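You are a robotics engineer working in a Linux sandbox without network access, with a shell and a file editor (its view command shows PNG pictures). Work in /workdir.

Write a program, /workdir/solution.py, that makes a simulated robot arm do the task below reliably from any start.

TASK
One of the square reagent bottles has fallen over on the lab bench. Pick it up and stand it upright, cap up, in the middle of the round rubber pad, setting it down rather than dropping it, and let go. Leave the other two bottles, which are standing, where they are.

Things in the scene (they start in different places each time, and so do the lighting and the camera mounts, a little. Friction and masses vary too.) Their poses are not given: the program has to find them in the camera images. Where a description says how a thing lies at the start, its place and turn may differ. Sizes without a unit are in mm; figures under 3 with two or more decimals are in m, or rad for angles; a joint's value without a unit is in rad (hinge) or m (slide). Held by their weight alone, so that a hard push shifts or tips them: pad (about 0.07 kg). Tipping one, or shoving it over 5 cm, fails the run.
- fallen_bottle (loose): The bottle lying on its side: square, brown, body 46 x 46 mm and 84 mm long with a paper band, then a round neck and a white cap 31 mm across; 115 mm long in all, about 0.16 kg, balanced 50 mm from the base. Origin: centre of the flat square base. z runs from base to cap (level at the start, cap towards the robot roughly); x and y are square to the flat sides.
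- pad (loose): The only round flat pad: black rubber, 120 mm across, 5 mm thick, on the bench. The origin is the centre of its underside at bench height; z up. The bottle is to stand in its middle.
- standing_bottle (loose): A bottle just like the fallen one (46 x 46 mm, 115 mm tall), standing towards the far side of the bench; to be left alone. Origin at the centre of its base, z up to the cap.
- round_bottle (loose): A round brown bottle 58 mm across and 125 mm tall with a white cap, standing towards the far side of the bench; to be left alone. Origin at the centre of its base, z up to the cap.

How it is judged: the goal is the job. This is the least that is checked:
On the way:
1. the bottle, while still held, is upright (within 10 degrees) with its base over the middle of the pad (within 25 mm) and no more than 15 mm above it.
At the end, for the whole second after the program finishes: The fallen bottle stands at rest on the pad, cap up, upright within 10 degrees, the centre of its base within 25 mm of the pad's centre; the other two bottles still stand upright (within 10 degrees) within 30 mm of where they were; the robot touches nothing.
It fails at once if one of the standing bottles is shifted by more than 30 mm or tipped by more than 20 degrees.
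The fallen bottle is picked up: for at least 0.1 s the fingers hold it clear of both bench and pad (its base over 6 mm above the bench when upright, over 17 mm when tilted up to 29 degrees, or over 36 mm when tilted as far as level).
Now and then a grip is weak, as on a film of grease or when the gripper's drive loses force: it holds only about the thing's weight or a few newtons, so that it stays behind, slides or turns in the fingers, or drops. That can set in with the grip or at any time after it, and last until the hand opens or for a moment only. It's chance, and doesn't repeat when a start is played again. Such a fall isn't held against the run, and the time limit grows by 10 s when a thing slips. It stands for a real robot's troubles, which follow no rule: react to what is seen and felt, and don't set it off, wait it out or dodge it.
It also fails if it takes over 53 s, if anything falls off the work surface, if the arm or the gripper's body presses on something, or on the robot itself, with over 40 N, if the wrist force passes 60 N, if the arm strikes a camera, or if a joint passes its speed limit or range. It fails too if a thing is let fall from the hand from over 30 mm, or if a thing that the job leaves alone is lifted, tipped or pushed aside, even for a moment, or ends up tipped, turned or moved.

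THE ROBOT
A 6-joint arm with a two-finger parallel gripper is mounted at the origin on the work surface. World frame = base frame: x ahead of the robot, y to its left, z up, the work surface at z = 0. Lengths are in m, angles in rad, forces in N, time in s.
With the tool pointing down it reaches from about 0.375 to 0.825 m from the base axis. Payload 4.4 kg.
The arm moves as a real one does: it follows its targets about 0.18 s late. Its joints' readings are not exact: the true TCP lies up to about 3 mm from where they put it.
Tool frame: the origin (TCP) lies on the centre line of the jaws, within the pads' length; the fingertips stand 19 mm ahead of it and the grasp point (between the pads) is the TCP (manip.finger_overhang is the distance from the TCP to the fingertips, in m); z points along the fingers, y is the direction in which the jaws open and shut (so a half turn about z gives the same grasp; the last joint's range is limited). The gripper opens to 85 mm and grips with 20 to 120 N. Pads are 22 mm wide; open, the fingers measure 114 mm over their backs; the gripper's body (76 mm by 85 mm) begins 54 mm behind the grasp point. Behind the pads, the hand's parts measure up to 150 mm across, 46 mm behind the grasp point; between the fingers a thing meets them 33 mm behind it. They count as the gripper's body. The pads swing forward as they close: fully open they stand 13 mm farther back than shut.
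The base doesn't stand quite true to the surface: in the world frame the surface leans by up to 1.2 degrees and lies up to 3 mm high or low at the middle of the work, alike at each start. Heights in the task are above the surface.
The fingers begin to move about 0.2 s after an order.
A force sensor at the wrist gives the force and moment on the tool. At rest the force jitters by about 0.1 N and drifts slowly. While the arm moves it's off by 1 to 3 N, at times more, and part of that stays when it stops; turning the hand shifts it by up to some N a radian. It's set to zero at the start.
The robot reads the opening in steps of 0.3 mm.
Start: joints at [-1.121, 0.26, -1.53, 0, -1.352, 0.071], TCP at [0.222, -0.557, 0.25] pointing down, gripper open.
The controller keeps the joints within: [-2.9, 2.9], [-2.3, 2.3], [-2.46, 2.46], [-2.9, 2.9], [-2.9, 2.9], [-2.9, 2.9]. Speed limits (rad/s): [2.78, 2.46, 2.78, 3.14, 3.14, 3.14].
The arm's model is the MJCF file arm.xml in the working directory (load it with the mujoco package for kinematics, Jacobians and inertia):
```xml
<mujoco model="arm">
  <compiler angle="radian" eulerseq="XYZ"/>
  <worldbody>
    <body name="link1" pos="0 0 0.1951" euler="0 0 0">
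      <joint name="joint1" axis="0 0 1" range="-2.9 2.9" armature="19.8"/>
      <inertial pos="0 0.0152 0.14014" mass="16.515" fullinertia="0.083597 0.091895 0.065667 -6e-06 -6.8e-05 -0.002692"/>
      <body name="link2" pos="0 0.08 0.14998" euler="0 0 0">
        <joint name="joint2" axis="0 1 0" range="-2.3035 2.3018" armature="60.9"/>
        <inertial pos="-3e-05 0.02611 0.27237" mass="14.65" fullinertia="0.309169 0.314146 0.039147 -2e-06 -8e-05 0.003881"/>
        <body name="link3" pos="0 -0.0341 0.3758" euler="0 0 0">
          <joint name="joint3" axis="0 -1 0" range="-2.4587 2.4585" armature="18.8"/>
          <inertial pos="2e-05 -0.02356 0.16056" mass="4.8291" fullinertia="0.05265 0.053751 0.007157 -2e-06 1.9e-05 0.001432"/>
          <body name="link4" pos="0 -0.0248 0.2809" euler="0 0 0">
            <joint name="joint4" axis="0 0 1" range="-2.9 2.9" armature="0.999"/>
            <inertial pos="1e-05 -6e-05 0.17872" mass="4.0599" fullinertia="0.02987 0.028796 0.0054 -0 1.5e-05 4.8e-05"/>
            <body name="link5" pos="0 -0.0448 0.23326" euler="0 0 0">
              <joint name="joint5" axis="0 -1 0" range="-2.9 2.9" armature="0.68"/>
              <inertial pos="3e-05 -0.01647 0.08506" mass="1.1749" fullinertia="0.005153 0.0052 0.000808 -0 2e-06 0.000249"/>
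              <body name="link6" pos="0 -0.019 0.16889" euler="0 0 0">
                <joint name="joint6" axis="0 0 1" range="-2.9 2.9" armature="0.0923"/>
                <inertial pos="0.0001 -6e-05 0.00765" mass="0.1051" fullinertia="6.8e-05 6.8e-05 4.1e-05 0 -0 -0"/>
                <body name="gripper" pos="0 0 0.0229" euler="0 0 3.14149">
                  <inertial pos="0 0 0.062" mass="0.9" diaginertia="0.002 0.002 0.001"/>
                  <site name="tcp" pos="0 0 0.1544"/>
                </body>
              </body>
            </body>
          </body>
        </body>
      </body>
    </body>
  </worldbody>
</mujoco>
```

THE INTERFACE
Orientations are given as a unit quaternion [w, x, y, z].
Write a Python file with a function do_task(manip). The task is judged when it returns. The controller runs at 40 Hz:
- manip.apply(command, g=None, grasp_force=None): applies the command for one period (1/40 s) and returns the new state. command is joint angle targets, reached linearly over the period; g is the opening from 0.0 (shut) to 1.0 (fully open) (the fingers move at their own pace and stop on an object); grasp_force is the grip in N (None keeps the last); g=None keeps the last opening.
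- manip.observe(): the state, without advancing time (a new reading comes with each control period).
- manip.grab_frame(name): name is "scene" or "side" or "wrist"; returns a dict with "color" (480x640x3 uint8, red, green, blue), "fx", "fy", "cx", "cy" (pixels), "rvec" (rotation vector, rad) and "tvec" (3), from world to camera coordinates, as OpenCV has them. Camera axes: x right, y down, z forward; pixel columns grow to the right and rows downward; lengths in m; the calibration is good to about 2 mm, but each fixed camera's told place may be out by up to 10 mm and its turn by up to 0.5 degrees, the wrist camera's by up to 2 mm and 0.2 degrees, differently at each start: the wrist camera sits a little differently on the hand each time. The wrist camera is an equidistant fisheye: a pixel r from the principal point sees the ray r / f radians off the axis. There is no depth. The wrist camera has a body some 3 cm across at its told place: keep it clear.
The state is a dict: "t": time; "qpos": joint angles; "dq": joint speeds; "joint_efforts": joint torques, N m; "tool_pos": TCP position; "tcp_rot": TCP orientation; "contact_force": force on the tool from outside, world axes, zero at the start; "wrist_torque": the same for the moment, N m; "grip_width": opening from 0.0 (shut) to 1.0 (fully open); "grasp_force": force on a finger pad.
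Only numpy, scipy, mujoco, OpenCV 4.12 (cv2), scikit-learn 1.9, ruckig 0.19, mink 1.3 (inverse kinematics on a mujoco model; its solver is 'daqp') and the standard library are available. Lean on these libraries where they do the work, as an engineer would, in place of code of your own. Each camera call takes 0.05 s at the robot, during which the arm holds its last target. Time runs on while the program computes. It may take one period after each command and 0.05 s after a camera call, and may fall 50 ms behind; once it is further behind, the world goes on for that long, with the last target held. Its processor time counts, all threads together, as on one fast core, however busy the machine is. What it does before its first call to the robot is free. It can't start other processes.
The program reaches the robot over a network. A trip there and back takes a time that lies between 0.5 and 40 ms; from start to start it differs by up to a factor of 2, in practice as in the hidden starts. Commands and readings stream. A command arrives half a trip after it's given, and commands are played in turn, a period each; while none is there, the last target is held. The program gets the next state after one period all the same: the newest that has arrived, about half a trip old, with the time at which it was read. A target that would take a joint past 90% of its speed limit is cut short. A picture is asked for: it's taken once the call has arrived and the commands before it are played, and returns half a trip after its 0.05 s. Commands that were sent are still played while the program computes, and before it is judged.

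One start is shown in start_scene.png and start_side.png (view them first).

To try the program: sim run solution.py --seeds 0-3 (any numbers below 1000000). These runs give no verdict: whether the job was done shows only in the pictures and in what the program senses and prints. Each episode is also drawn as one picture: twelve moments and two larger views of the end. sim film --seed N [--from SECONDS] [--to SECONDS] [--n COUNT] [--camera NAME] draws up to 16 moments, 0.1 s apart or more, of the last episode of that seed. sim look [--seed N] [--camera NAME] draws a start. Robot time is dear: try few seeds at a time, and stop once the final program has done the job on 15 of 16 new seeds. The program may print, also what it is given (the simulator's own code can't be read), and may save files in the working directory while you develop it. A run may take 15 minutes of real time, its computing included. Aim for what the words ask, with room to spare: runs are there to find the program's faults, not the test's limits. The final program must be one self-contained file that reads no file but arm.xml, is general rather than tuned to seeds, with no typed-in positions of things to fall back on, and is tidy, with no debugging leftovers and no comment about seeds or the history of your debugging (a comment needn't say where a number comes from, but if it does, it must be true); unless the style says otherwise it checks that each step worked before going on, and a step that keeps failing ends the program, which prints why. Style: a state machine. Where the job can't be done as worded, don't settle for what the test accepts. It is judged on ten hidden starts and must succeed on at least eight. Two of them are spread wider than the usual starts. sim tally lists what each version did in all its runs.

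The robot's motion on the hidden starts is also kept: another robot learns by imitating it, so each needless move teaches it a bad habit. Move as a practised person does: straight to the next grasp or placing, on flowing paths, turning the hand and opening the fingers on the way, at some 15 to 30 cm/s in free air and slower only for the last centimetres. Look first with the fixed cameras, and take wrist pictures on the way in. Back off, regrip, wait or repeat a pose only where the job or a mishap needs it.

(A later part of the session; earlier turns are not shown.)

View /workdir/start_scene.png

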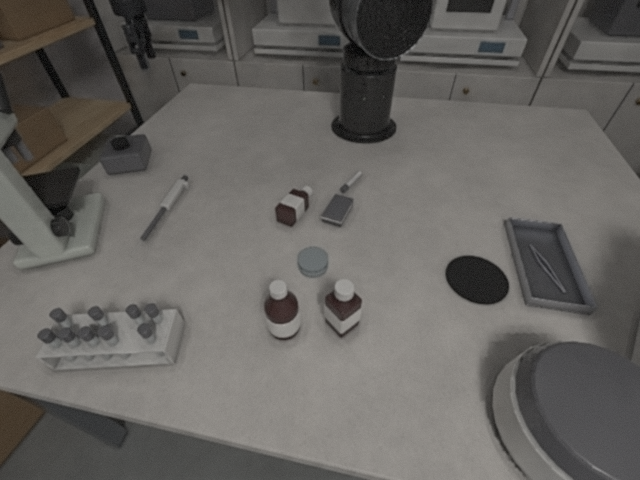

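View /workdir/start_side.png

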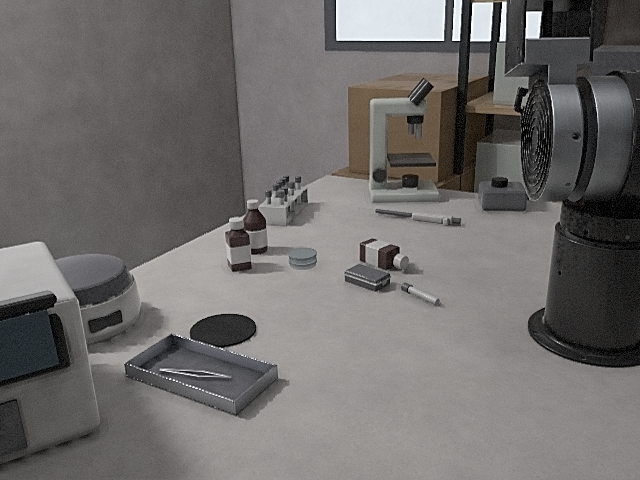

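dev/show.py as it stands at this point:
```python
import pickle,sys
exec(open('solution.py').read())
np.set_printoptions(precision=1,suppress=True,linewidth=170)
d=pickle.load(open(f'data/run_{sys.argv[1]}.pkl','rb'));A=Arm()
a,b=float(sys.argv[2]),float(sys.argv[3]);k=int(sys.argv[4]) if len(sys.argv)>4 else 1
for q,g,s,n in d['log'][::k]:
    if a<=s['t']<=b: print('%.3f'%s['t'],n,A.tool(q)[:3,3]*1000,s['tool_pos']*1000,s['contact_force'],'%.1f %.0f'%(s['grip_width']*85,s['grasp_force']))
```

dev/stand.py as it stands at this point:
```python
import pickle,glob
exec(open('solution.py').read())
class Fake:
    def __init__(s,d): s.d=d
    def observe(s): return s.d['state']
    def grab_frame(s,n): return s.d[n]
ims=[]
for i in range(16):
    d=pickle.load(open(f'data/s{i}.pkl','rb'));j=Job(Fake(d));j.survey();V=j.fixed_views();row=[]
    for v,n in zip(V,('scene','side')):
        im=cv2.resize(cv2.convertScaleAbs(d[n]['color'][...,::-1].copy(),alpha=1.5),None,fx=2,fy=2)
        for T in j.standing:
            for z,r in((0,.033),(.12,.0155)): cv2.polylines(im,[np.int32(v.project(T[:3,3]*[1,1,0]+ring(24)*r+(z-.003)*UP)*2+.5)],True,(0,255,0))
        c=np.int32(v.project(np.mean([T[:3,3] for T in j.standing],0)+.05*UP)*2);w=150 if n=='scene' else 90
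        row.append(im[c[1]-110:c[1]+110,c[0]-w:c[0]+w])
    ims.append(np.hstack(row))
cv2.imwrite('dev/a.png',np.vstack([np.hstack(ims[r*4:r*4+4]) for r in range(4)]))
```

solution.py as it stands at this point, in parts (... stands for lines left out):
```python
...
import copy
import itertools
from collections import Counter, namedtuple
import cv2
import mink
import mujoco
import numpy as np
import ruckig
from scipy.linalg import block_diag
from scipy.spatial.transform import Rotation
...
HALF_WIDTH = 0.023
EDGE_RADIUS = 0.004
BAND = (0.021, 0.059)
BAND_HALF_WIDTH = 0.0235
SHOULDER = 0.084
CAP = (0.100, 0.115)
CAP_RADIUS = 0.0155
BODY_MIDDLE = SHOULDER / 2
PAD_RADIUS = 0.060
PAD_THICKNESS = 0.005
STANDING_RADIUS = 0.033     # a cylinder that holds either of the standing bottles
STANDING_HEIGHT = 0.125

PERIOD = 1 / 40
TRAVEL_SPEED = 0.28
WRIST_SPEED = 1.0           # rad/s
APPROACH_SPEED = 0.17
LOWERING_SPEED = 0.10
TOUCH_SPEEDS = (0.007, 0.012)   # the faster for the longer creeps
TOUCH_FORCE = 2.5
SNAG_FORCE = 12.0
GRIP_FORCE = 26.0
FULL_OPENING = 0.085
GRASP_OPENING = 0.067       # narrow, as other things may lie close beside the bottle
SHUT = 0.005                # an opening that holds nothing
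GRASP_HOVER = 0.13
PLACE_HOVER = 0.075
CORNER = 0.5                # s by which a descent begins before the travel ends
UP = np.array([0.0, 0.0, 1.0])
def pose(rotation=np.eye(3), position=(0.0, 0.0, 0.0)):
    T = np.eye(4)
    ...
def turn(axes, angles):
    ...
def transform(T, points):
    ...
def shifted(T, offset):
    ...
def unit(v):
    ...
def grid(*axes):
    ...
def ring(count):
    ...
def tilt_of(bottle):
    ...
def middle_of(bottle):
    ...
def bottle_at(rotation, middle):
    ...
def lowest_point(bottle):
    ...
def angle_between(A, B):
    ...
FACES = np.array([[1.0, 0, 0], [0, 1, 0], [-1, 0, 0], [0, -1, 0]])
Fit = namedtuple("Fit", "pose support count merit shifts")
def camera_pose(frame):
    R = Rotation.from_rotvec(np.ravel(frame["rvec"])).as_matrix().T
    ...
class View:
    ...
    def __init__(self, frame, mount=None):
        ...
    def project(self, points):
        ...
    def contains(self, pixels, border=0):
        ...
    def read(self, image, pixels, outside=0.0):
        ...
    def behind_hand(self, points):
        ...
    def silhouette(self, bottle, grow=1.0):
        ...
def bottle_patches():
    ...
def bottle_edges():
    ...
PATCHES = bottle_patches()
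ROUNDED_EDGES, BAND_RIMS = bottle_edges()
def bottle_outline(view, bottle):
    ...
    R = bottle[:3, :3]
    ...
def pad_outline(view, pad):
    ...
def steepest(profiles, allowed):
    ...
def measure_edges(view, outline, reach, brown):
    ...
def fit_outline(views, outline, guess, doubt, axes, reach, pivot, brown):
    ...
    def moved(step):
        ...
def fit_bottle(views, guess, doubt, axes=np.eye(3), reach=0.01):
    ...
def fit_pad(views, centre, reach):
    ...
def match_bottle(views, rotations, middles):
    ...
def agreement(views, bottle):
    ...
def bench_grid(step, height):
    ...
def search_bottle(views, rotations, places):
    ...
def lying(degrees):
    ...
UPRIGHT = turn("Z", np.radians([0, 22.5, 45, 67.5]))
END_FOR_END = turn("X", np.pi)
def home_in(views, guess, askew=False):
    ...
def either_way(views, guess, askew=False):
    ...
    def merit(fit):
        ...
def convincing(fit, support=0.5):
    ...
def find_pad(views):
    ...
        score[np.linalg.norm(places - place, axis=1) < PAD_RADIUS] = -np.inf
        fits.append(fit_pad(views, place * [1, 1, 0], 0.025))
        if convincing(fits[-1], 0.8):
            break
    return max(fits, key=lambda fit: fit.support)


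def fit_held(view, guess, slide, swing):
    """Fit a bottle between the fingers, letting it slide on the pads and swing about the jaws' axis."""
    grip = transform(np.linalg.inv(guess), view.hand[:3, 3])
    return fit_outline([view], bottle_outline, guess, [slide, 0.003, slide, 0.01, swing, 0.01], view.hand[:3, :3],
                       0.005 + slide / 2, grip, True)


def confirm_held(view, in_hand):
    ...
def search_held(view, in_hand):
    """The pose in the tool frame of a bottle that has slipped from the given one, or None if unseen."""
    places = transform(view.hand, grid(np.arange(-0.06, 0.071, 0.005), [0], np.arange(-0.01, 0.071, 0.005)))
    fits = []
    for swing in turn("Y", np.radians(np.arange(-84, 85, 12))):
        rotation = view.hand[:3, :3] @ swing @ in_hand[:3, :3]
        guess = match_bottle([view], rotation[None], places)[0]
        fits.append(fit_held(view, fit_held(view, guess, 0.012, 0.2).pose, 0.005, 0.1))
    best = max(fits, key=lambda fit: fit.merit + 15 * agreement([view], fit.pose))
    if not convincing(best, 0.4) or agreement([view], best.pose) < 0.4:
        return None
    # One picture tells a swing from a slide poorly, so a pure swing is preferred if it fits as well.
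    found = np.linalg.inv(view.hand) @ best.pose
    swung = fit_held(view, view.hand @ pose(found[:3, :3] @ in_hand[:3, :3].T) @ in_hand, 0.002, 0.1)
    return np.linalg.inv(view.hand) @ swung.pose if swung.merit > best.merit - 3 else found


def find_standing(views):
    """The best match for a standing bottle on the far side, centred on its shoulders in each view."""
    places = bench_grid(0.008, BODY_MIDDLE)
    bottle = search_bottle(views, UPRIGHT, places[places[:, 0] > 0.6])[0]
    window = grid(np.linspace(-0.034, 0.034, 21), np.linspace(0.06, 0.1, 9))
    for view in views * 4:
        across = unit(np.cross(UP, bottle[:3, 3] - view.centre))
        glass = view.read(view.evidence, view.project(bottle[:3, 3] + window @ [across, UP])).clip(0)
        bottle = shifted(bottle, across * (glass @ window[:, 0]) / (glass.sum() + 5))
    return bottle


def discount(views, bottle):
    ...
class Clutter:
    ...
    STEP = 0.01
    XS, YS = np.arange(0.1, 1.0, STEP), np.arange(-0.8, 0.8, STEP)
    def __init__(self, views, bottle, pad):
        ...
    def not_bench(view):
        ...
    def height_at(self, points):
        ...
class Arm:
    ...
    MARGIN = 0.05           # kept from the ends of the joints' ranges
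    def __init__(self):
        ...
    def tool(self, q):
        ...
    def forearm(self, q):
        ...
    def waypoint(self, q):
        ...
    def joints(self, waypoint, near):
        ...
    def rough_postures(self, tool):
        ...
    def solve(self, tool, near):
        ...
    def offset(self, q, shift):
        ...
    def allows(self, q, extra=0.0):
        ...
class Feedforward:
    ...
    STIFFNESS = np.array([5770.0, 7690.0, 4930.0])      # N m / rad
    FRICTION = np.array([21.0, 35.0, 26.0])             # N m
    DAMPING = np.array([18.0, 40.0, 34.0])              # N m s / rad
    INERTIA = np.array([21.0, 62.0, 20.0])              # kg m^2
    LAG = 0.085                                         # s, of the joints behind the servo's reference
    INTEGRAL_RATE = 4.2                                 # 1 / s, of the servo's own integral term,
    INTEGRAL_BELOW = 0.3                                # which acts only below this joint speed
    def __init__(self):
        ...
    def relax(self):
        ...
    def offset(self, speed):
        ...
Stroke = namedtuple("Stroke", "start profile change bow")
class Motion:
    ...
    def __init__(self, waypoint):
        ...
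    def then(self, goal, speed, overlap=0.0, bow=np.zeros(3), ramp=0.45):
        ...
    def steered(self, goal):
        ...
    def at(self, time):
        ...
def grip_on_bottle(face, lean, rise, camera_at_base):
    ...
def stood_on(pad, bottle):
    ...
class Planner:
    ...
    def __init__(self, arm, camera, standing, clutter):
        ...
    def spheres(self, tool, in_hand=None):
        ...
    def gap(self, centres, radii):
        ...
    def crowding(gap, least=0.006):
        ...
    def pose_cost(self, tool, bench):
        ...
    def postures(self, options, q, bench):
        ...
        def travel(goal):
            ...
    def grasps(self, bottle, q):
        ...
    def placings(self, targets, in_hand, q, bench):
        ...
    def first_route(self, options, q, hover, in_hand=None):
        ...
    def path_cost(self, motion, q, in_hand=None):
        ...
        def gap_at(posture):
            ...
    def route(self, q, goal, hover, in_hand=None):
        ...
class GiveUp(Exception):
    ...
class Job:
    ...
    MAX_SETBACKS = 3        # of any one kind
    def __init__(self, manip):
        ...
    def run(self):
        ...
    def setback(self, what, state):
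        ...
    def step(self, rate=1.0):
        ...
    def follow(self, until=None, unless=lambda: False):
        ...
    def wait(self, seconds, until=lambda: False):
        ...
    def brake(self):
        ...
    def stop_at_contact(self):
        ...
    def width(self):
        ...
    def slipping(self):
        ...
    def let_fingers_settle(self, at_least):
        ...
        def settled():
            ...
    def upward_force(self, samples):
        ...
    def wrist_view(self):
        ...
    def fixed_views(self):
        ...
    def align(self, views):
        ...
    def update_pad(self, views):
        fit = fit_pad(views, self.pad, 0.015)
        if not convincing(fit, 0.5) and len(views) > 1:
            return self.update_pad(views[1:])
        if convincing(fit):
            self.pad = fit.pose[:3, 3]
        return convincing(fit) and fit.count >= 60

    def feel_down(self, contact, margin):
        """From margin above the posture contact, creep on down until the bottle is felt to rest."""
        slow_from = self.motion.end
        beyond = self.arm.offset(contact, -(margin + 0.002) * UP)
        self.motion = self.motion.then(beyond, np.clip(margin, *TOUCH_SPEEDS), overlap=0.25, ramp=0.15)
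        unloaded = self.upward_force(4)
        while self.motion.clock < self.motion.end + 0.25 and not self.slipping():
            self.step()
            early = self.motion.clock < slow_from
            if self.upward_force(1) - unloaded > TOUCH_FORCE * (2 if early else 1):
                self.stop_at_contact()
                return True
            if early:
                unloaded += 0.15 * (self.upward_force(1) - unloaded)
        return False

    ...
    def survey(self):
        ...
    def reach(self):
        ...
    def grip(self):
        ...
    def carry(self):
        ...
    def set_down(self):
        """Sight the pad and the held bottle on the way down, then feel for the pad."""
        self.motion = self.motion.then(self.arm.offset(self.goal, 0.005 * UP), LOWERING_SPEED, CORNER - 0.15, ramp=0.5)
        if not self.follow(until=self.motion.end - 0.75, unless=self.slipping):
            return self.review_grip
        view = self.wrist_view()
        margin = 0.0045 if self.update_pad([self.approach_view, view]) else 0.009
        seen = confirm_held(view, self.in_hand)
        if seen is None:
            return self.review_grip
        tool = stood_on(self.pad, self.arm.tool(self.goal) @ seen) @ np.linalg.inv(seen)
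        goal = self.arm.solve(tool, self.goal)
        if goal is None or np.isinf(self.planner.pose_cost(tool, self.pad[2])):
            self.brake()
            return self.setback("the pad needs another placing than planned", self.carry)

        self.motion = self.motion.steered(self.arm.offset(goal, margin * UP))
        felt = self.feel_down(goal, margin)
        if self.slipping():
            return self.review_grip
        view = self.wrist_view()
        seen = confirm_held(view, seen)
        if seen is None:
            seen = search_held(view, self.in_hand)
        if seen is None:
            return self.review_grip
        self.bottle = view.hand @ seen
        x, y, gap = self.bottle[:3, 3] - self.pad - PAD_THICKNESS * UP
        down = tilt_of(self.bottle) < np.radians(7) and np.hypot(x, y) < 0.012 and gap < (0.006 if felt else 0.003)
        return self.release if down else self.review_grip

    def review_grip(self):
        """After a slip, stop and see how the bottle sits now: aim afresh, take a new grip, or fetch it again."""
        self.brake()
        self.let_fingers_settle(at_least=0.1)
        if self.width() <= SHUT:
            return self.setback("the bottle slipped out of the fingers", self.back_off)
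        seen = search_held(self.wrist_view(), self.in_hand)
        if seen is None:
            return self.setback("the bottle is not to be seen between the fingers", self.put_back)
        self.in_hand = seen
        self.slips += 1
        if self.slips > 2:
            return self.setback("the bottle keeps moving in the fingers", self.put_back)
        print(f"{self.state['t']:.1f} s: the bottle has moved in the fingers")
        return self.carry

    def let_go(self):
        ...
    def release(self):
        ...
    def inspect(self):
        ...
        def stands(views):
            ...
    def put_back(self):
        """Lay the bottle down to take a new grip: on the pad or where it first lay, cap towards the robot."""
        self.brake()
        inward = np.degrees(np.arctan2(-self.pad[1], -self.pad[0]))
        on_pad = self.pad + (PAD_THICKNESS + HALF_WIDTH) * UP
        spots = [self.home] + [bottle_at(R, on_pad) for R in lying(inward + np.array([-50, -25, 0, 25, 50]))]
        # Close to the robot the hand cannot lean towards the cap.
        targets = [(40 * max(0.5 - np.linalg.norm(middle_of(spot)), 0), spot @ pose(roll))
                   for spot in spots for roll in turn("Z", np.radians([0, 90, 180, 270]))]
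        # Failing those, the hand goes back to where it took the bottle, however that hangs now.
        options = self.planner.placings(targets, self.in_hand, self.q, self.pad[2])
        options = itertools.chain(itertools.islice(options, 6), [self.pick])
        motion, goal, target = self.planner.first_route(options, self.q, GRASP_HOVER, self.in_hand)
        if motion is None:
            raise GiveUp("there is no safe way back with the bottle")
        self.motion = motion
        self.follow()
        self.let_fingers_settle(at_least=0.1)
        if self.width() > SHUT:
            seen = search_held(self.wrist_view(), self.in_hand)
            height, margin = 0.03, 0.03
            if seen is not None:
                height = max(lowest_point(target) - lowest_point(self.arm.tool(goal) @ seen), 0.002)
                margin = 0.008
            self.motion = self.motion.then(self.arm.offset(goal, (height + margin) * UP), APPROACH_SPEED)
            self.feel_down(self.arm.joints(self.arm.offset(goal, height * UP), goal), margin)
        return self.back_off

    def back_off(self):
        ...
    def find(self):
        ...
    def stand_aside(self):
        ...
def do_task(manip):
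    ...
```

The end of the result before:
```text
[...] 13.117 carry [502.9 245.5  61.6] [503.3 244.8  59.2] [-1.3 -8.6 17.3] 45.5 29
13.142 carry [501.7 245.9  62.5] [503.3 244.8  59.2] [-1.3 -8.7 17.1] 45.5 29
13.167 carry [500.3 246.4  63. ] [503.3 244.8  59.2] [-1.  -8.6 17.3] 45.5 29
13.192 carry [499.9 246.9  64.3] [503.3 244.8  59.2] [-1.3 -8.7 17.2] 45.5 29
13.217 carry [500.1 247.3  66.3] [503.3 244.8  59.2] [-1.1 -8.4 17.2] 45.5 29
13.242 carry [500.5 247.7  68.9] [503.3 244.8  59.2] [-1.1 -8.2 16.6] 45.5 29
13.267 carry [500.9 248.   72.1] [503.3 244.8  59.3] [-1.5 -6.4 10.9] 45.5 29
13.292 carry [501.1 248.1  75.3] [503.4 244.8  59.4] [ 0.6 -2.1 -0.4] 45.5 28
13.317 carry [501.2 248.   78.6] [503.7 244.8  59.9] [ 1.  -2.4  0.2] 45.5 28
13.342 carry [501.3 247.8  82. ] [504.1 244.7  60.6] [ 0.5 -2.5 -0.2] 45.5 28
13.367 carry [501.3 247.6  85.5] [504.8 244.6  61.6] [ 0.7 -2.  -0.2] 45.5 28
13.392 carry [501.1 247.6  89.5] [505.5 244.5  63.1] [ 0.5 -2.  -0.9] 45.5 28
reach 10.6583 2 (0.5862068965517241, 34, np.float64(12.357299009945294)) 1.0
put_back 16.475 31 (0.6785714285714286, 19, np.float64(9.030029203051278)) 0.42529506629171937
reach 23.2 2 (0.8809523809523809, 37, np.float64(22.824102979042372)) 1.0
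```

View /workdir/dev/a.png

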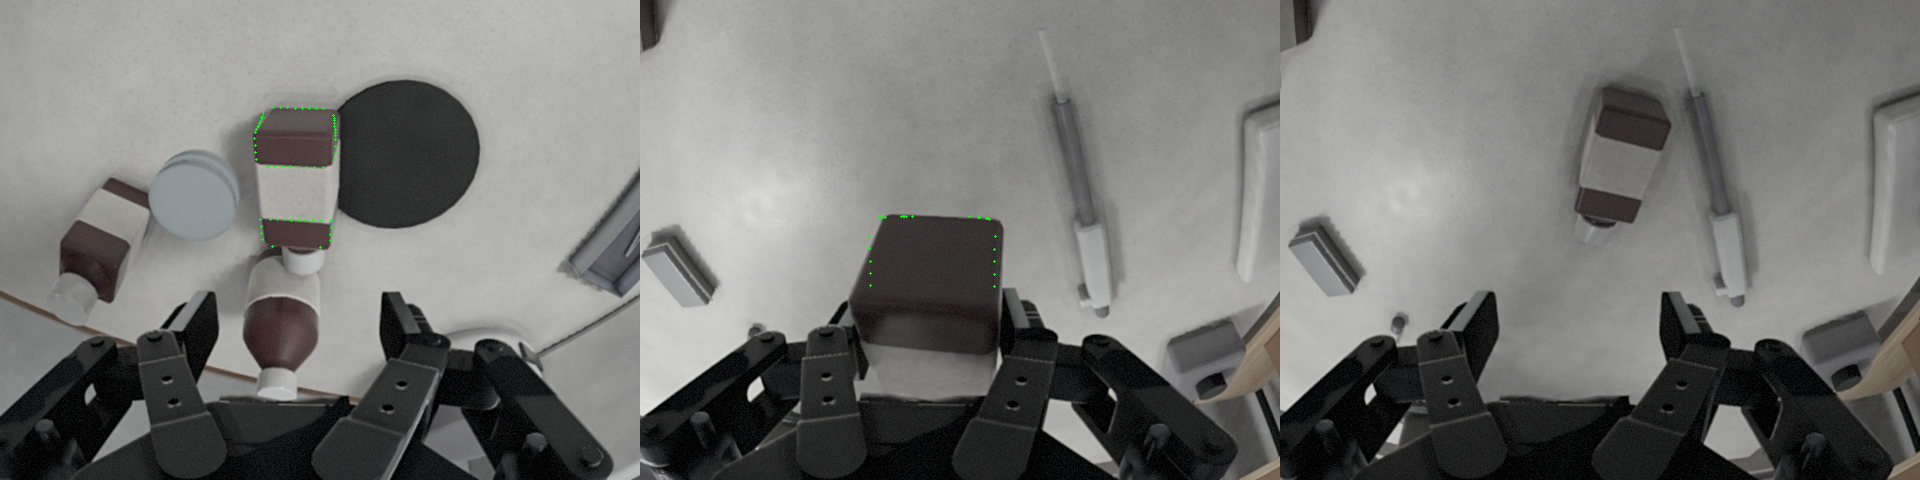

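```bash
cd /workdir; python dev/show.py 1441 15.1 16.2 2;python dev/show.py 1441 8.2 9 2; python dev/show.py 2153 28.2 29 2; python - <<'E'
exec(open('dev/ed.py').read())
rep('''def fit_held(view, guess, slide, swing):
    """Fit a bottle between the fingers, letting it slide on the pads and swing about the jaws' axis."""''','''def fit_held(view, guess, slide, swing, skew=0.01):
    """Fit a bottle between the fingers, which may slide, swing about the jaws' axis or sit skewed."""''')
rep("[slide, 0.003, slide, 0.01, swing, 0.01]","[slide, 0.003, slide, skew, swing, skew]")
rep('''    fits = []
    for swing in turn("Y", np.radians(np.arange(-84, 85, 12))):
        rotation = view.hand[:3, :3] @ swing @ in_hand[:3, :3]
        guess = match_bottle([view], rotation[None], places)[0]
        fits.append(fit_held(view, fit_held(view, guess, 0.012, 0.2).pose, 0.005, 0.1))
    best = max(fits, key=lambda fit: fit.merit + 15 * agreement([view], fit.pose))
    if not convincing(best, 0.4) or agreement([view], best.pose) < 0.4:
''','''    rotations = view.hand[:3, :3] @ turn("Y", np.radians(np.arange(-84, 85, 12))) @ in_hand[:3, :3]
    guesses = [view.hand @ in_hand] + [match_bottle([view], R[None], places)[0] for R in rotations]
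    fits = [fit_held(view, fit_held(view, guess, 0.012, 0.2, 0.04).pose, 0.005, 0.1, 0.04) for guess in guesses]
    best = max(fits, key=lambda fit: fit.merit + 30 * agreement([view], fit.pose))
    if not convincing(best, 0.4) or agreement([view], best.pose) < 0.5:
''')
rep('''    def feel_down(self, contact, margin):
        """From margin above the posture contact, creep on down until the bottle is felt to rest."""
        slow_from = self.motion.end
        beyond = self.arm.offset(contact, -(margin + 0.002) * UP)
        self.motion = self.motion.then(beyond, np.clip(margin, *TOUCH_SPEEDS), overlap=0.25, ramp=0.15)
''','''    def feel_down(self, contact, depth):
        """Go on from the motion's end at a creep, at most depth past the posture contact, until the bottle rests."""
        slow_from = self.motion.end
        beyond = self.arm.offset(contact, -depth * UP)
        speed = np.clip((self.motion.goal[2] - beyond[2]) / 2, *TOUCH_SPEEDS)
        self.motion = self.motion.then(beyond, speed, overlap=0.25, ramp=0.15)
''')
rep("felt = self.feel_down(goal, margin)","felt = self.feel_down(goal, depth=margin + 0.002)")
between("        self.let_fingers_settle(at_least=0.1)\n        if self.width() > SHUT:\n            seen","        return self.back_off",'''        self.let_fingers_settle(at_least=0.1)
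        if self.width() > SHUT:
            seen = self.sight_held(self.wrist_view(), self.in_hand)
            hangs = 0.05 if seen is None else lowest_point(target) - lowest_point(self.arm.tool(goal) @ seen)
            self.motion = self.motion.then(self.arm.offset(goal, (max(hangs, 0) + 0.01) * UP), APPROACH_SPEED)
            self.feel_down(goal, depth=0.005)
''')
rep('''        seen = confirm_held(view, seen)
        if seen is None:
            seen = search_held(view, self.in_hand)
''','''        seen = locate_held(view, seen)
''')
rep("self.sight_held(self.wrist_view(), self.in_hand)","locate_held(self.wrist_view(), self.in_hand)")
rep("def find_standing",'''def locate_held(view, in_hand):
    seen = confirm_held(view, in_hand)
    return search_held(view, in_hand) if seen is None else seen


def find_standing''')
save()
E
```

```text
15.142 set_down [501.6 243.7  64.3] [502.4 243.7  70.2] [ 1.3 -1.8  0.4] 45.5 28
15.192 set_down [501.3 243.7  63.5] [501.8 243.7  67.8] [ 1.2 -1.9 -0. ] 45.5 28
15.242 set_down [501.1 243.8  62.8] [501.4 243.7  66. ] [ 0.9 -1.7  0.4] 45.5 28
15.292 set_down [501.  243.8  62.2] [501.2 243.7  64.7] [ 0.9 -2.2  0.1] 45.5 28
15.342 set_down [501.  243.8  61.9] [501.1 243.7  63.9] [ 1.1 -1.8  0.4] 45.5 28
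15.392 set_down [501.  243.8  61.6] [501.1 243.8  63.5] [ 1.1 -2.   0.6] 45.5 28
15.442 set_down [501.  243.8  61.3] [501.3 243.7  63.3] [ 1.  -2.2  0.7] 45.5 28
15.492 set_down [501.1 243.8  61.1] [501.4 243.7  63.1] [ 0.9 -2.1  0.6] 45.5 28
15.542 set_down [501.1 243.8  60.8] [501.6 243.7  62.9] [ 1.2 -2.   0.8] 45.5 28
15.592 set_down [501.1 243.8  60.5] [501.6 243.7  62.7] [ 0.8 -2.   0.8] 45.5 28
15.642 set_down [501.2 243.8  60.2] [501.6 243.7  62.3] [ 0.9 -2.1  0.6] 45.5 28
15.692 set_down [501.2 243.8  59.9] [501.6 243.7  61.9] [ 1.  -2.   0.5] 45.5 28
15.742 set_down [501.2 243.8  59.6] [501.5 243.7  61.4] [ 1.2 -2.   0.4] 45.5 28
15.792 set_down [501.2 243.8  59.3] [501.4 243.8  60.9] [ 0.8 -1.9  0.4] 45.5 28
15.842 set_down [501.2 243.8  58.9] [501.3 243.8  60.4] [ 1.1 -2.   0.4] 45.5 28
15.892 set_down [501.2 243.8  58.6] [501.2 243.8  60. ] [ 1.  -1.9  0.7] 45.5 28
15.942 set_down [501.2 243.8  58.3] [501.2 243.8  59.6] [ 1.1 -2.2  0.6] 45.5 28
15.992 set_down [498.3 245.8  60. ] [501.2 243.8  59.3] [-1.9 -8.3 13. ] 45.5 29
16.133 release [498.9 245.4  59.9] [501.4 243.8  59.2] [-13.5 -15.7  34.5] 45.5 31
16.183 release [499.4 245.1  59.8] [501.4 243.8  59.2] [-13.3 -15.5  34.4] 45.5 31
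8.233 set_down [499.5 238.5  60.6] [499.7 238.7  62.5] [ 1.1 -1.9  0.5] 45.5 32
8.283 set_down [499.6 238.5  60.3] [499.8 238.6  62.3] [ 0.9 -2.   0.7] 45.5 32
8.333 set_down [499.6 238.6  60. ] [499.8 238.5  62. ] [ 0.8 -1.9  0.4] 45.5 32
8.383 set_down [499.6 238.6  59.8] [499.8 238.5  61.7] [ 0.8 -2.   0.5] 45.5 32
8.433 set_down [499.6 238.6  59.5] [499.7 238.5  61.3] [ 0.5 -2.3  0.2] 45.5 32
8.483 set_down [499.6 238.6  59.2] [499.9 238.6  61.1] [ 1.2 -2.2  0.7] 45.5 32
8.533 set_down [499.7 238.6  58.8] [499.9 238.7  60.7] [ 1.1 -1.9  0.5] 45.5 32
8.583 set_down [499.7 238.6  58.5] [499.8 238.6  60.2] [ 0.7 -1.9  0.5] 45.5 32
8.633 set_down [499.7 238.6  58.2] [499.7 238.6  59.7] [ 1.1 -1.7  0.6] 45.5 32
8.683 set_down [499.7 238.6  57.9] [499.7 238.6  59.3] [ 0.8 -2.1  0.5] 45.5 32
8.733 set_down [499.7 238.6  57.5] [499.6 238.6  58.9] [ 1.1 -1.8  0.5] 45.5 32
8.783 set_down [499.7 238.6  57.2] [499.7 238.7  58.6] [-0.1 -2.9  7.3] 45.5 33
8.833 set_down [497.2 240.5  59.2] [499.8 238.8  58.5] [-4.2 -4.3 15.7] 45.5 33
8.975 release [497.7 240.2  59. ] [499.9 238.9  58.4] [-8.1 -5.8 23.6] 45.5 34
28.208 set_down [617.2 144.3  75.4] [616.6 141.8  80.5] [0.8 1.8 1. ] 45.5 27
28.258 set_down [617.1 144.4  74.7] [616.8 142.6  78.5] [1.3 2.  1. ] 45.5 27
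28.308 set_down [617.1 144.4  74. ] [616.9 143.2  77. ] [1.1 2.4 1. ] 45.5 27
28.358 set_down [617.  144.4  73.5] [616.9 143.6  76. ] [1.1 1.9 0.7] 45.5 27
28.408 set_down [617.  144.4  73.2] [617.  143.9  75.4] [0.9 2.1 0.8] 45.5 27
28.458 set_down [617.1 144.3  72.9] [617.1 144.1  75.1] [1.2 2.4 1.2] 45.5 27
28.508 set_down [617.1 144.3  72.7] [617.2 144.2  74.8] [1.4 2.2 1.1] 45.5 27
28.558 set_down [617.2 144.2  72.4] [617.4 144.2  74.5] [1.1 2.2 1. ] 45.5 27
28.608 set_down [617.2 144.1  72.2] [617.5 144.1  74.3] [1.2 2.  1.2] 45.5 27
28.658 set_down [617.3 143.9  71.9] [617.5 144.1  74. ] [1.1 2.1 0.9] 45.5 27
28.708 set_down [617.4 143.8  71.6] [617.5 144.1  73.6] [1.3 2.2 0.7] 45.5 27
28.758 set_down [617.4 143.6  71.3] [617.5 144.1  73.1] [1.  1.9 1. ] 45.5 27
28.808 set_down [617.4 143.5  71. ] [617.4 144.2  72.6] [1.3 2.1 0.9] 45.5 27
28.858 set_down [617.5 143.5  70.6] [617.4 144.2  72.2] [-0.4 -0.2  7.3] 45.5 27
28.908 set_down [616.4 143.2  73.1] [617.6 144.2  72.1] [-7.7 -4.8 21.8] 45.5 29
```

```bash
cd /workdir; sed -i 's/TOUCH_SPEEDS = (0.007, 0.012)/TOUCH_SPEEDS = (0.0045, 0.008)/; s/margin = 0.0045 if/margin = 0.004 if/' solution.py
sed -i 's|speed = np.clip((self.motion.goal\[2\] - beyond\[2\]) / 2, \*TOUCH_SPEEDS)|speed = np.clip((self.motion.goal[2] - beyond[2]) / 3, *TOUCH_SPEEDS)|' solution.py
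cat > dev/marg.py <<'E'
import pickle
exec(open('solution.py').read())
class Fake:
    def __init__(s,d): s.d=d
    def observe(s): return s.d['state']
    def grab_frame(s,n): return s.d[n]
for i in range(16):
    d=pickle.load(open(f'data/s{i}.pkl','rb'));j=Job(Fake(d));j.survey();V=j.fixed_views()
    L=lying(range(100,261,16));P=bench_grid(.008,HALF_WIDTH);k=np.linalg.norm(P-middle_of(j.bottle),axis=1)<.06
    Q=bench_grid(.008,BODY_MIDDLE)
    a=search_bottle(V,L,P[k])[1];T,b=search_bottle(V,L,P[~k]);fb=home_in(V,T).support;c=search_bottle(V,UPRIGHT,Q[k])[1];s=[]
    for T in j.standing: s.append(search_bottle(V,UPRIGHT,Q[np.linalg.norm(Q-middle_of(T),axis=1)<.04])[1]);discount(V,T)
    print(i,'lying true %.2f false %.2f (sup %.2f)| upright true %.2f %.2f false %.2f'%(a,b,fb,*s,c))
E
python dev/marg.py; sed -n '/^class Job/,$p' solution.py
```

```text
0 lying true 1.03 false -0.45 (sup 0.18)| upright true 0.44 0.39 false -0.56
1 lying true 0.63 false -0.37 (sup 0.21)| upright true 0.60 0.37 false -0.63
2 lying true 1.06 false -0.25 (sup 0.09)| upright true 0.68 0.56 false -0.53
3 lying true 1.37 false -0.34 (sup 0.17)| upright true 0.91 0.54 false -0.82
4 lying true 0.22 false -0.42 (sup 0.07)| upright true 0.30 -0.27 false -0.83
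5 lying true 1.15 false -0.01 (sup 0.13)| upright true 0.87 0.70 false -0.26
6 lying true 0.53 false -0.56 (sup 0.23)| upright true 0.51 0.50 false -0.76
7 lying true 1.19 false -0.41 (sup 0.17)| upright true 0.65 0.62 false -0.94
8 lying true 0.82 false -0.32 (sup 0.19)| upright true 0.34 0.25 false -0.78
9 lying true 1.34 false -0.24 (sup 0.25)| upright true 0.39 0.37 false -0.68
10 lying true 1.04 false -0.32 (sup 0.35)| upright true 0.50 0.30 false -0.74
11 lying true 0.93 false -0.42 (sup 0.18)| upright true 0.38 0.18 false -0.83
12 lying true 1.20 false -0.47 (sup 0.13)| upright true 0.77 0.48 false -0.75
13 lying true 1.01 false -0.18 (sup 0.13)| upright true 0.66 0.66 false -0.53
14 lying true 1.03 false -0.11 (sup 0.21)| upright true 0.72 0.54 false -0.54
15 lying true 0.86 false -0.18 (sup 0.28)| upright true 0.51 0.38 false -0.71
class Job:
    """Each state is a method that does one step, checks it and returns the next state.

    survey -> reach -> grip -> carry -> set_down -> release -> inspect, and after a mishap:
    review_grip -> carry, or (put_back ->) back_off -> find -> reach.
    """

    MAX_SETBACKS = 3        # of any one kind

    def __init__(self, manip):
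        self.manip = manip
        self.arm = Arm()
        self.feedforward = Feedforward()
        self.setbacks = Counter()
        self.state = manip.observe()
        self.q = np.array(self.state["qpos"])       # the last joint targets
        self.motion = Motion(self.arm.waypoint(self.q))
        self.skip = 0.0             # s that the next step jumps ahead
        self.opening = FULL_OPENING
        self.forces = [self.state["contact_force"]]
        self.mount = None           # the wrist camera's pose in the tool frame
        self.shifts = None          # corrections to the fixed cameras' told places
        self.planner = None
        self.standing = []          # poses of the bottles to leave alone
        self.pad = None             # the centre of its underside
        self.home = None            # the fallen bottle's pose at the start
        self.bottle = None          # its pose where it was last seen at rest
        self.in_hand = None         # its pose in the tool frame
        self.held_width = None      # the fingers' opening on it
        self.pick = None            # the joint angles and its pose when it was gripped
        self.goal = None            # the joint angles that stand it on the pad
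        self.approach_view = None   # a wrist picture from the way to the pad
        self.slips = 0              # in this grip
        self.disturbed = False      # whether it has been moved since the start

    def run(self):
        state = self.survey
        try:
            while state is not None:
                state = state()
        except GiveUp as reason:
            print(f"Giving up in state '{state.__name__}': {reason}")
            self.brake()
        else:
            print("The bottle stands on the pad.")

    def setback(self, what, state):
        """Note a step that failed and go on to the given state, unless it keeps failing."""
        self.setbacks[what] += 1
        if self.setbacks[what] > self.MAX_SETBACKS:
            raise GiveUp(f"{what}, {self.setbacks[what]} times")
        print(f"{self.state['t']:.1f} s: {what}")
        return state

    # Moving and sensing.

    def step(self, rate=1.0):
        """One control period along the motion, at a share of its speed."""
        skip, self.skip = self.skip, 0.0
        self.motion.clock += rate * PERIOD + skip
        q = self.arm.joints(self.motion.at(self.motion.clock), self.q)
        if not self.arm.allows(q, 0.03):
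            self.motion = Motion(self.arm.waypoint(self.q))
            raise GiveUp("the path leaves the arm's reach")
        target = q + self.feedforward.offset((q - self.q) / (PERIOD + skip))
        self.q = q
        self.state = self.manip.apply(target, self.opening / FULL_OPENING, GRIP_FORCE)
        self.forces.append(self.state["contact_force"])

    def follow(self, until=None, unless=lambda: False):
        """Play the motion to its end, or to the time until on its clock. False if it was interrupted."""
        while self.motion.clock < (self.motion.end if until is None else until):
            self.step()
            if unless():
                return False
        return True

    def wait(self, seconds, until=lambda: False):
        for _ in range(round(seconds / PERIOD)):
            self.step()
            if until():
                return True
        return False

    def brake(self):
        if self.motion.clock < self.motion.end:
            for rate in np.linspace(1, 0, 10):
                self.step(rate)
        self.motion = Motion(self.arm.waypoint(self.q))

    def stop_at_contact(self):
        """Take the target back to where the lagging arm has got to."""
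        self.q = np.array(self.state["qpos"])
        self.motion = Motion(self.arm.waypoint(self.q))
        self.feedforward.relax()
        self.step()

    def width(self):
        return self.state["grip_width"] * FULL_OPENING

    def slipping(self):
        return abs(self.width() - self.held_width) > 0.004

    def let_fingers_settle(self, at_least):
        widths = [self.width()]

        def settled():
            widths.append(self.width())
            return len(widths) * PERIOD > at_least and np.ptp(widths[-4:]) < 0.0005

        self.wait(1.5, until=settled)
        self.held_width = self.width()

    def upward_force(self, samples):
        return np.mean(self.forces[-samples:], axis=0)[2]

    def wrist_view(self):
        """A wrist picture. The targets pause for it, so those either side of it skip ahead."""
        self.skip = PERIOD
        self.step()
        self.skip = PERIOD
        return View(self.manip.grab_frame("wrist"), self.mount)

    def fixed_views(self):
        views = [View(self.manip.grab_frame(name)) for name in ("scene", "side")]
        if self.shifts is not None:
            self.align(views)
        return views

    def align(self, views):
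        for view, shift in zip(views, self.shifts):
            view.centre, view.slack = view.centre + shift, 0.003

    def update_pad(self, views):
        fit = fit_pad(views, self.pad, 0.015)
        if not convincing(fit, 0.5) and len(views) > 1:
            return self.update_pad(views[1:])
        if convincing(fit):
            self.pad = fit.pose[:3, 3]
        return convincing(fit) and fit.count >= 60

    def feel_down(self, contact, depth):
        """Go on from the motion's end at a creep, at most depth past the posture contact, until the bottle rests."""
        slow_from = self.motion.end
        beyond = self.arm.offset(contact, -depth * UP)
        speed = np.clip((self.motion.goal[2] - beyond[2]) / 3, *TOUCH_SPEEDS)
        self.motion = self.motion.then(beyond, speed, overlap=0.25, ramp=0.15)
        unloaded = self.upward_force(4)
        while self.motion.clock < self.motion.end + 0.25 and not self.slipping():
            self.step()
            early = self.motion.clock < slow_from
            if self.upward_force(1) - unloaded > TOUCH_FORCE * (2 if early else 1):
                self.stop_at_contact()
                return True
            if early:
                unloaded += 0.15 * (self.upward_force(1) - unloaded)
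        return False

    # The states.

    def survey(self):
        """Find everything with the fixed cameras, before moving."""
        views = self.fixed_views()
        pad = find_pad(views)
        if not convincing(pad):
            return self.setback("the pad is not to be seen", self.survey)
        if self.shifts is None:
            self.shifts = pad.shifts
            self.align(views)
        self.pad = pad.pose[:3, 3]

        self.standing = []
        for _ in range(2):
            self.standing.append(find_standing(views))
            discount(views, self.standing[-1])
        fit = home_in(views, search_bottle(views, lying(range(100, 261, 16)), bench_grid(0.008, HALF_WIDTH))[0])
        if not convincing(fit, 0.35):
            return self.setback("the fallen bottle is not to be seen", self.survey)
        self.home = self.bottle = fit.pose

        self.mount = np.linalg.inv(self.arm.tool(self.state["qpos"])) @ camera_pose(self.manip.grab_frame("wrist"))
        self.planner = Planner(self.arm, self.mount[:3, 3], np.array([T[:2, 3] for T in self.standing]),
                               Clutter(views, self.bottle, self.pad))
        return self.reach

    def reach(self):
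        """Bring the open fingers round the bottle, correcting the aim from a picture on the way in."""
        motion, goal, grip = self.planner.first_route(self.planner.grasps(self.bottle, self.q), self.q, GRASP_HOVER)
        if motion is None:
            raise GiveUp("the arm cannot reach the bottle safely")
        self.motion, self.opening = motion.then(self.arm.waypoint(goal), APPROACH_SPEED, CORNER), GRASP_OPENING
        self.follow(until=motion.end - 0.1)

        view = self.wrist_view()
        for standing in self.standing:
            discount([view], standing)
        fit = (either_way if self.disturbed and tilt_of(self.bottle) > 0.5 else home_in)([view], self.bottle)
        if not convincing(fit):
            self.brake()
            return self.setback("the bottle is not where it was expected", self.back_off)
        aimed, self.bottle = self.bottle, fit.pose
        error = middle_of(self.bottle) - middle_of(aimed)
        if not self.disturbed:
            self.home = self.bottle
            self.pad = self.pad + error * [1, 1, 0]         # the fixed cameras misplace both alike
        near = angle_between(aimed, self.bottle) < 0.3 and np.linalg.norm(error) < 0.02
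        goal = self.arm.solve(self.bottle @ grip, goal) if near else None
        if goal is None:
            self.brake()
            return self.setback("the bottle needs another grasp than planned", self.reach)

        self.pick, end = (goal, self.bottle), self.arm.waypoint(goal)
        self.motion = self.motion.steered(end)
        free = self.upward_force(4)
        if not self.follow(unless=lambda: self.upward_force(2) - free > SNAG_FORCE):
            self.stop_at_contact()
            if self.motion.goal[2] > end[2] + 0.022:
                return self.setback("the fingers met something on the way down", self.back_off)
            self.motion = self.motion.then(self.arm.offset(self.q, 0.003 * UP), APPROACH_SPEED)
            self.follow()
        return self.grip

    def grip(self):
        """Close the fingers and check that they have stopped at the bottle's width."""
        self.opening, self.disturbed, self.slips = 0.0, True, 0
        self.let_fingers_settle(at_least=0.4)
        if abs(self.width() - 2 * HALF_WIDTH) > 0.005:
            return self.setback("the fingers did not close on the bottle's flats", self.back_off)
        self.in_hand = np.linalg.inv(self.arm.tool(self.state["qpos"])) @ self.bottle
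        return self.carry

    def carry(self):
        """Lift the bottle and turn it upright on the way to the pad."""
        targets = [(0.0, pose(R, self.pad + PAD_THICKNESS * UP)) for R in turn("Z", np.radians(range(0, 360, 10)))]
        options = self.planner.placings(targets, self.in_hand, self.q, self.pad[2])
        motion, self.goal, _ = self.planner.first_route(options, self.q, PLACE_HOVER, self.in_hand)
        if motion is None:
            return self.setback("the bottle cannot be stood on the pad from this grip", self.put_back)
        self.motion = motion
        if not self.follow(until=motion.end - CORNER - 0.1, unless=self.slipping):
            return self.review_grip
        self.approach_view = self.wrist_view()
        return self.review_grip if confirm_held(self.approach_view, self.in_hand) is None else self.set_down

    def set_down(self):
        """Sight the pad and the held bottle on the way down, then feel for the pad."""
        self.motion = self.motion.then(self.arm.offset(self.goal, 0.005 * UP), LOWERING_SPEED, CORNER - 0.15, ramp=0.5)
        if not self.follow(until=self.motion.end - 0.75, unless=self.slipping):
            return self.review_grip
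        view = self.wrist_view()
        margin = 0.004 if self.update_pad([self.approach_view, view]) else 0.009
        seen = confirm_held(view, self.in_hand)
        if seen is None:
            return self.review_grip
        tool = stood_on(self.pad, self.arm.tool(self.goal) @ seen) @ np.linalg.inv(seen)
        goal = self.arm.solve(tool, self.goal)
        if goal is None or np.isinf(self.planner.pose_cost(tool, self.pad[2])):
            self.brake()
            return self.setback("the pad needs another placing than planned", self.carry)

        self.motion = self.motion.steered(self.arm.offset(goal, margin * UP))
        felt = self.feel_down(goal, depth=margin + 0.002)
        if self.slipping():
            return self.review_grip
        view = self.wrist_view()
        seen = locate_held(view, seen)
        if seen is None:
            return self.review_grip
        self.bottle = view.hand @ seen
        x, y, gap = self.bottle[:3, 3] - self.pad - PAD_THICKNESS * UP
        down = tilt_of(self.bottle) < np.radians(7) and np.hypot(x, y) < 0.012 and gap < (0.006 if felt else 0.003)
        return self.release if down else self.review_grip

    def review_grip(self):
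        """After a slip, stop and see how the bottle sits now: aim afresh, take a new grip, or fetch it again."""
        self.brake()
        self.let_fingers_settle(at_least=0.1)
        if self.width() <= SHUT:
            return self.setback("the bottle slipped out of the fingers", self.back_off)
        seen = search_held(self.wrist_view(), self.in_hand)
        if seen is None:
            return self.setback("the bottle is not to be seen between the fingers", self.put_back)
        self.in_hand = seen
        self.slips += 1
        if self.slips > 2:
            return self.setback("the bottle keeps moving in the fingers", self.put_back)
        print(f"{self.state['t']:.1f} s: the bottle has moved in the fingers")
        return self.carry

    def let_go(self):
        """Open the fingers and withdraw upwards and backwards."""
        self.opening = FULL_OPENING
        if not self.wait(1.5, until=lambda: self.width() > 0.056):
            raise GiveUp("the fingers do not open")
        start = self.arm.waypoint(self.q)
        back = -self.arm.tool(self.q)[:3, 2] * [1, 1, 0]
        options = [Motion(start).then(self.arm.offset(self.q, 0.09 * UP + length * back), TRAVEL_SPEED, ramp=0.35)
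                   for length in (0.06, 0.03, 0.0)]
        self.motion = min(options, key=lambda motion: self.planner.path_cost(motion, self.q))
        self.follow()

    def release(self):
        self.let_go()
        return self.inspect

    def inspect(self):
        """Check that the bottle has stayed standing in the middle of the pad."""
        def stands(views):
            fit = home_in(views, self.bottle)
            return (convincing(fit, 0.4) and tilt_of(fit.pose) < np.radians(8)
                    and np.linalg.norm(fit.pose[:2, 3] - self.pad[:2]) < 0.018)

        if stands([self.wrist_view()]) or stands(self.fixed_views()):
            return None
        return self.setback("the bottle did not stay standing on the pad", self.find)

    def put_back(self):
        """Lay the bottle down to take a new grip: on the pad or where it first lay, cap towards the robot."""
        self.brake()
        inward = np.degrees(np.arctan2(-self.pad[1], -self.pad[0]))
        on_pad = self.pad + (PAD_THICKNESS + HALF_WIDTH) * UP
        spots = [self.home] + [bottle_at(R, on_pad) for R in lying(inward + np.array([-50, -25, 0, 25, 50]))]
        # Close to the robot the hand cannot lean towards the cap.
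        targets = [(40 * max(0.5 - np.linalg.norm(middle_of(spot)), 0), spot @ pose(roll))
                   for spot in spots for roll in turn("Z", np.radians([0, 90, 180, 270]))]
        # Failing those, the hand goes back to where it took the bottle, however that hangs now.
        options = self.planner.placings(targets, self.in_hand, self.q, self.pad[2])
        options = itertools.chain(itertools.islice(options, 6), [self.pick])
        motion, goal, target = self.planner.first_route(options, self.q, GRASP_HOVER, self.in_hand)
        if motion is None:
            raise GiveUp("there is no safe way back with the bottle")
        self.motion = motion
        self.follow()
        self.let_fingers_settle(at_least=0.1)
        if self.width() > SHUT:
            seen = locate_held(self.wrist_view(), self.in_hand)
            hangs = 0.05 if seen is None else lowest_point(target) - lowest_point(self.arm.tool(goal) @ seen)
            self.motion = self.motion.then(self.arm.offset(goal, (max(hangs, 0) + 0.01) * UP), APPROACH_SPEED)
            self.feel_down(goal, depth=0.005)
        return self.back_off

    def back_off(self):
        """Open the empty or unsure hand and lift it clear."""
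        self.brake()
        self.opening = GRASP_OPENING
        if self.width() > SHUT:
            self.wait(1.5, until=lambda: self.width() > GRASP_OPENING - 0.005)
        self.motion = self.motion.then(self.arm.offset(self.q, max(0.17 - self.motion.goal[2], 0) * UP), TRAVEL_SPEED)
        self.follow()
        return self.find

    def find(self):
        """Find the bottle again with all cameras: it may lie any way round, lean on something, or stand."""
        views = [self.wrist_view()] + self.fixed_views()
        for standing in self.standing:
            discount(views, standing)
        on_side = search_bottle(views, lying(range(0, 360, 20)), bench_grid(0.008, HALF_WIDTH + 0.002))[0]
        on_base = search_bottle(views, UPRIGHT, bench_grid(0.008, BODY_MIDDLE))[0]
        fit = max(either_way(views, on_side), home_in(views, on_base), key=lambda fit: fit.count)
        if not convincing(fit, 0.65):
            fit = max(fit, either_way(views, on_side, askew=True), key=lambda fit: fit.count)
        if not convincing(fit, 0.35):
            return self.setback("the bottle is not to be seen", self.stand_aside)
        self.bottle = fit.pose
        return self.reach

    def stand_aside(self):
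        """Move the hand up and round the base, out of the cameras' way."""
        start = self.arm.waypoint(self.q)
        aside = turn("Z", -0.3 * np.sign(start[1])) @ start[:3] + 0.06 * UP
        motion = Motion(start).then(np.r_[aside, start[3:]], TRAVEL_SPEED)
        if np.isfinite(self.planner.path_cost(motion, self.q)):
            self.motion = motion
            self.follow()
        return self.find


def do_task(manip):
    Job(manip).run()
```

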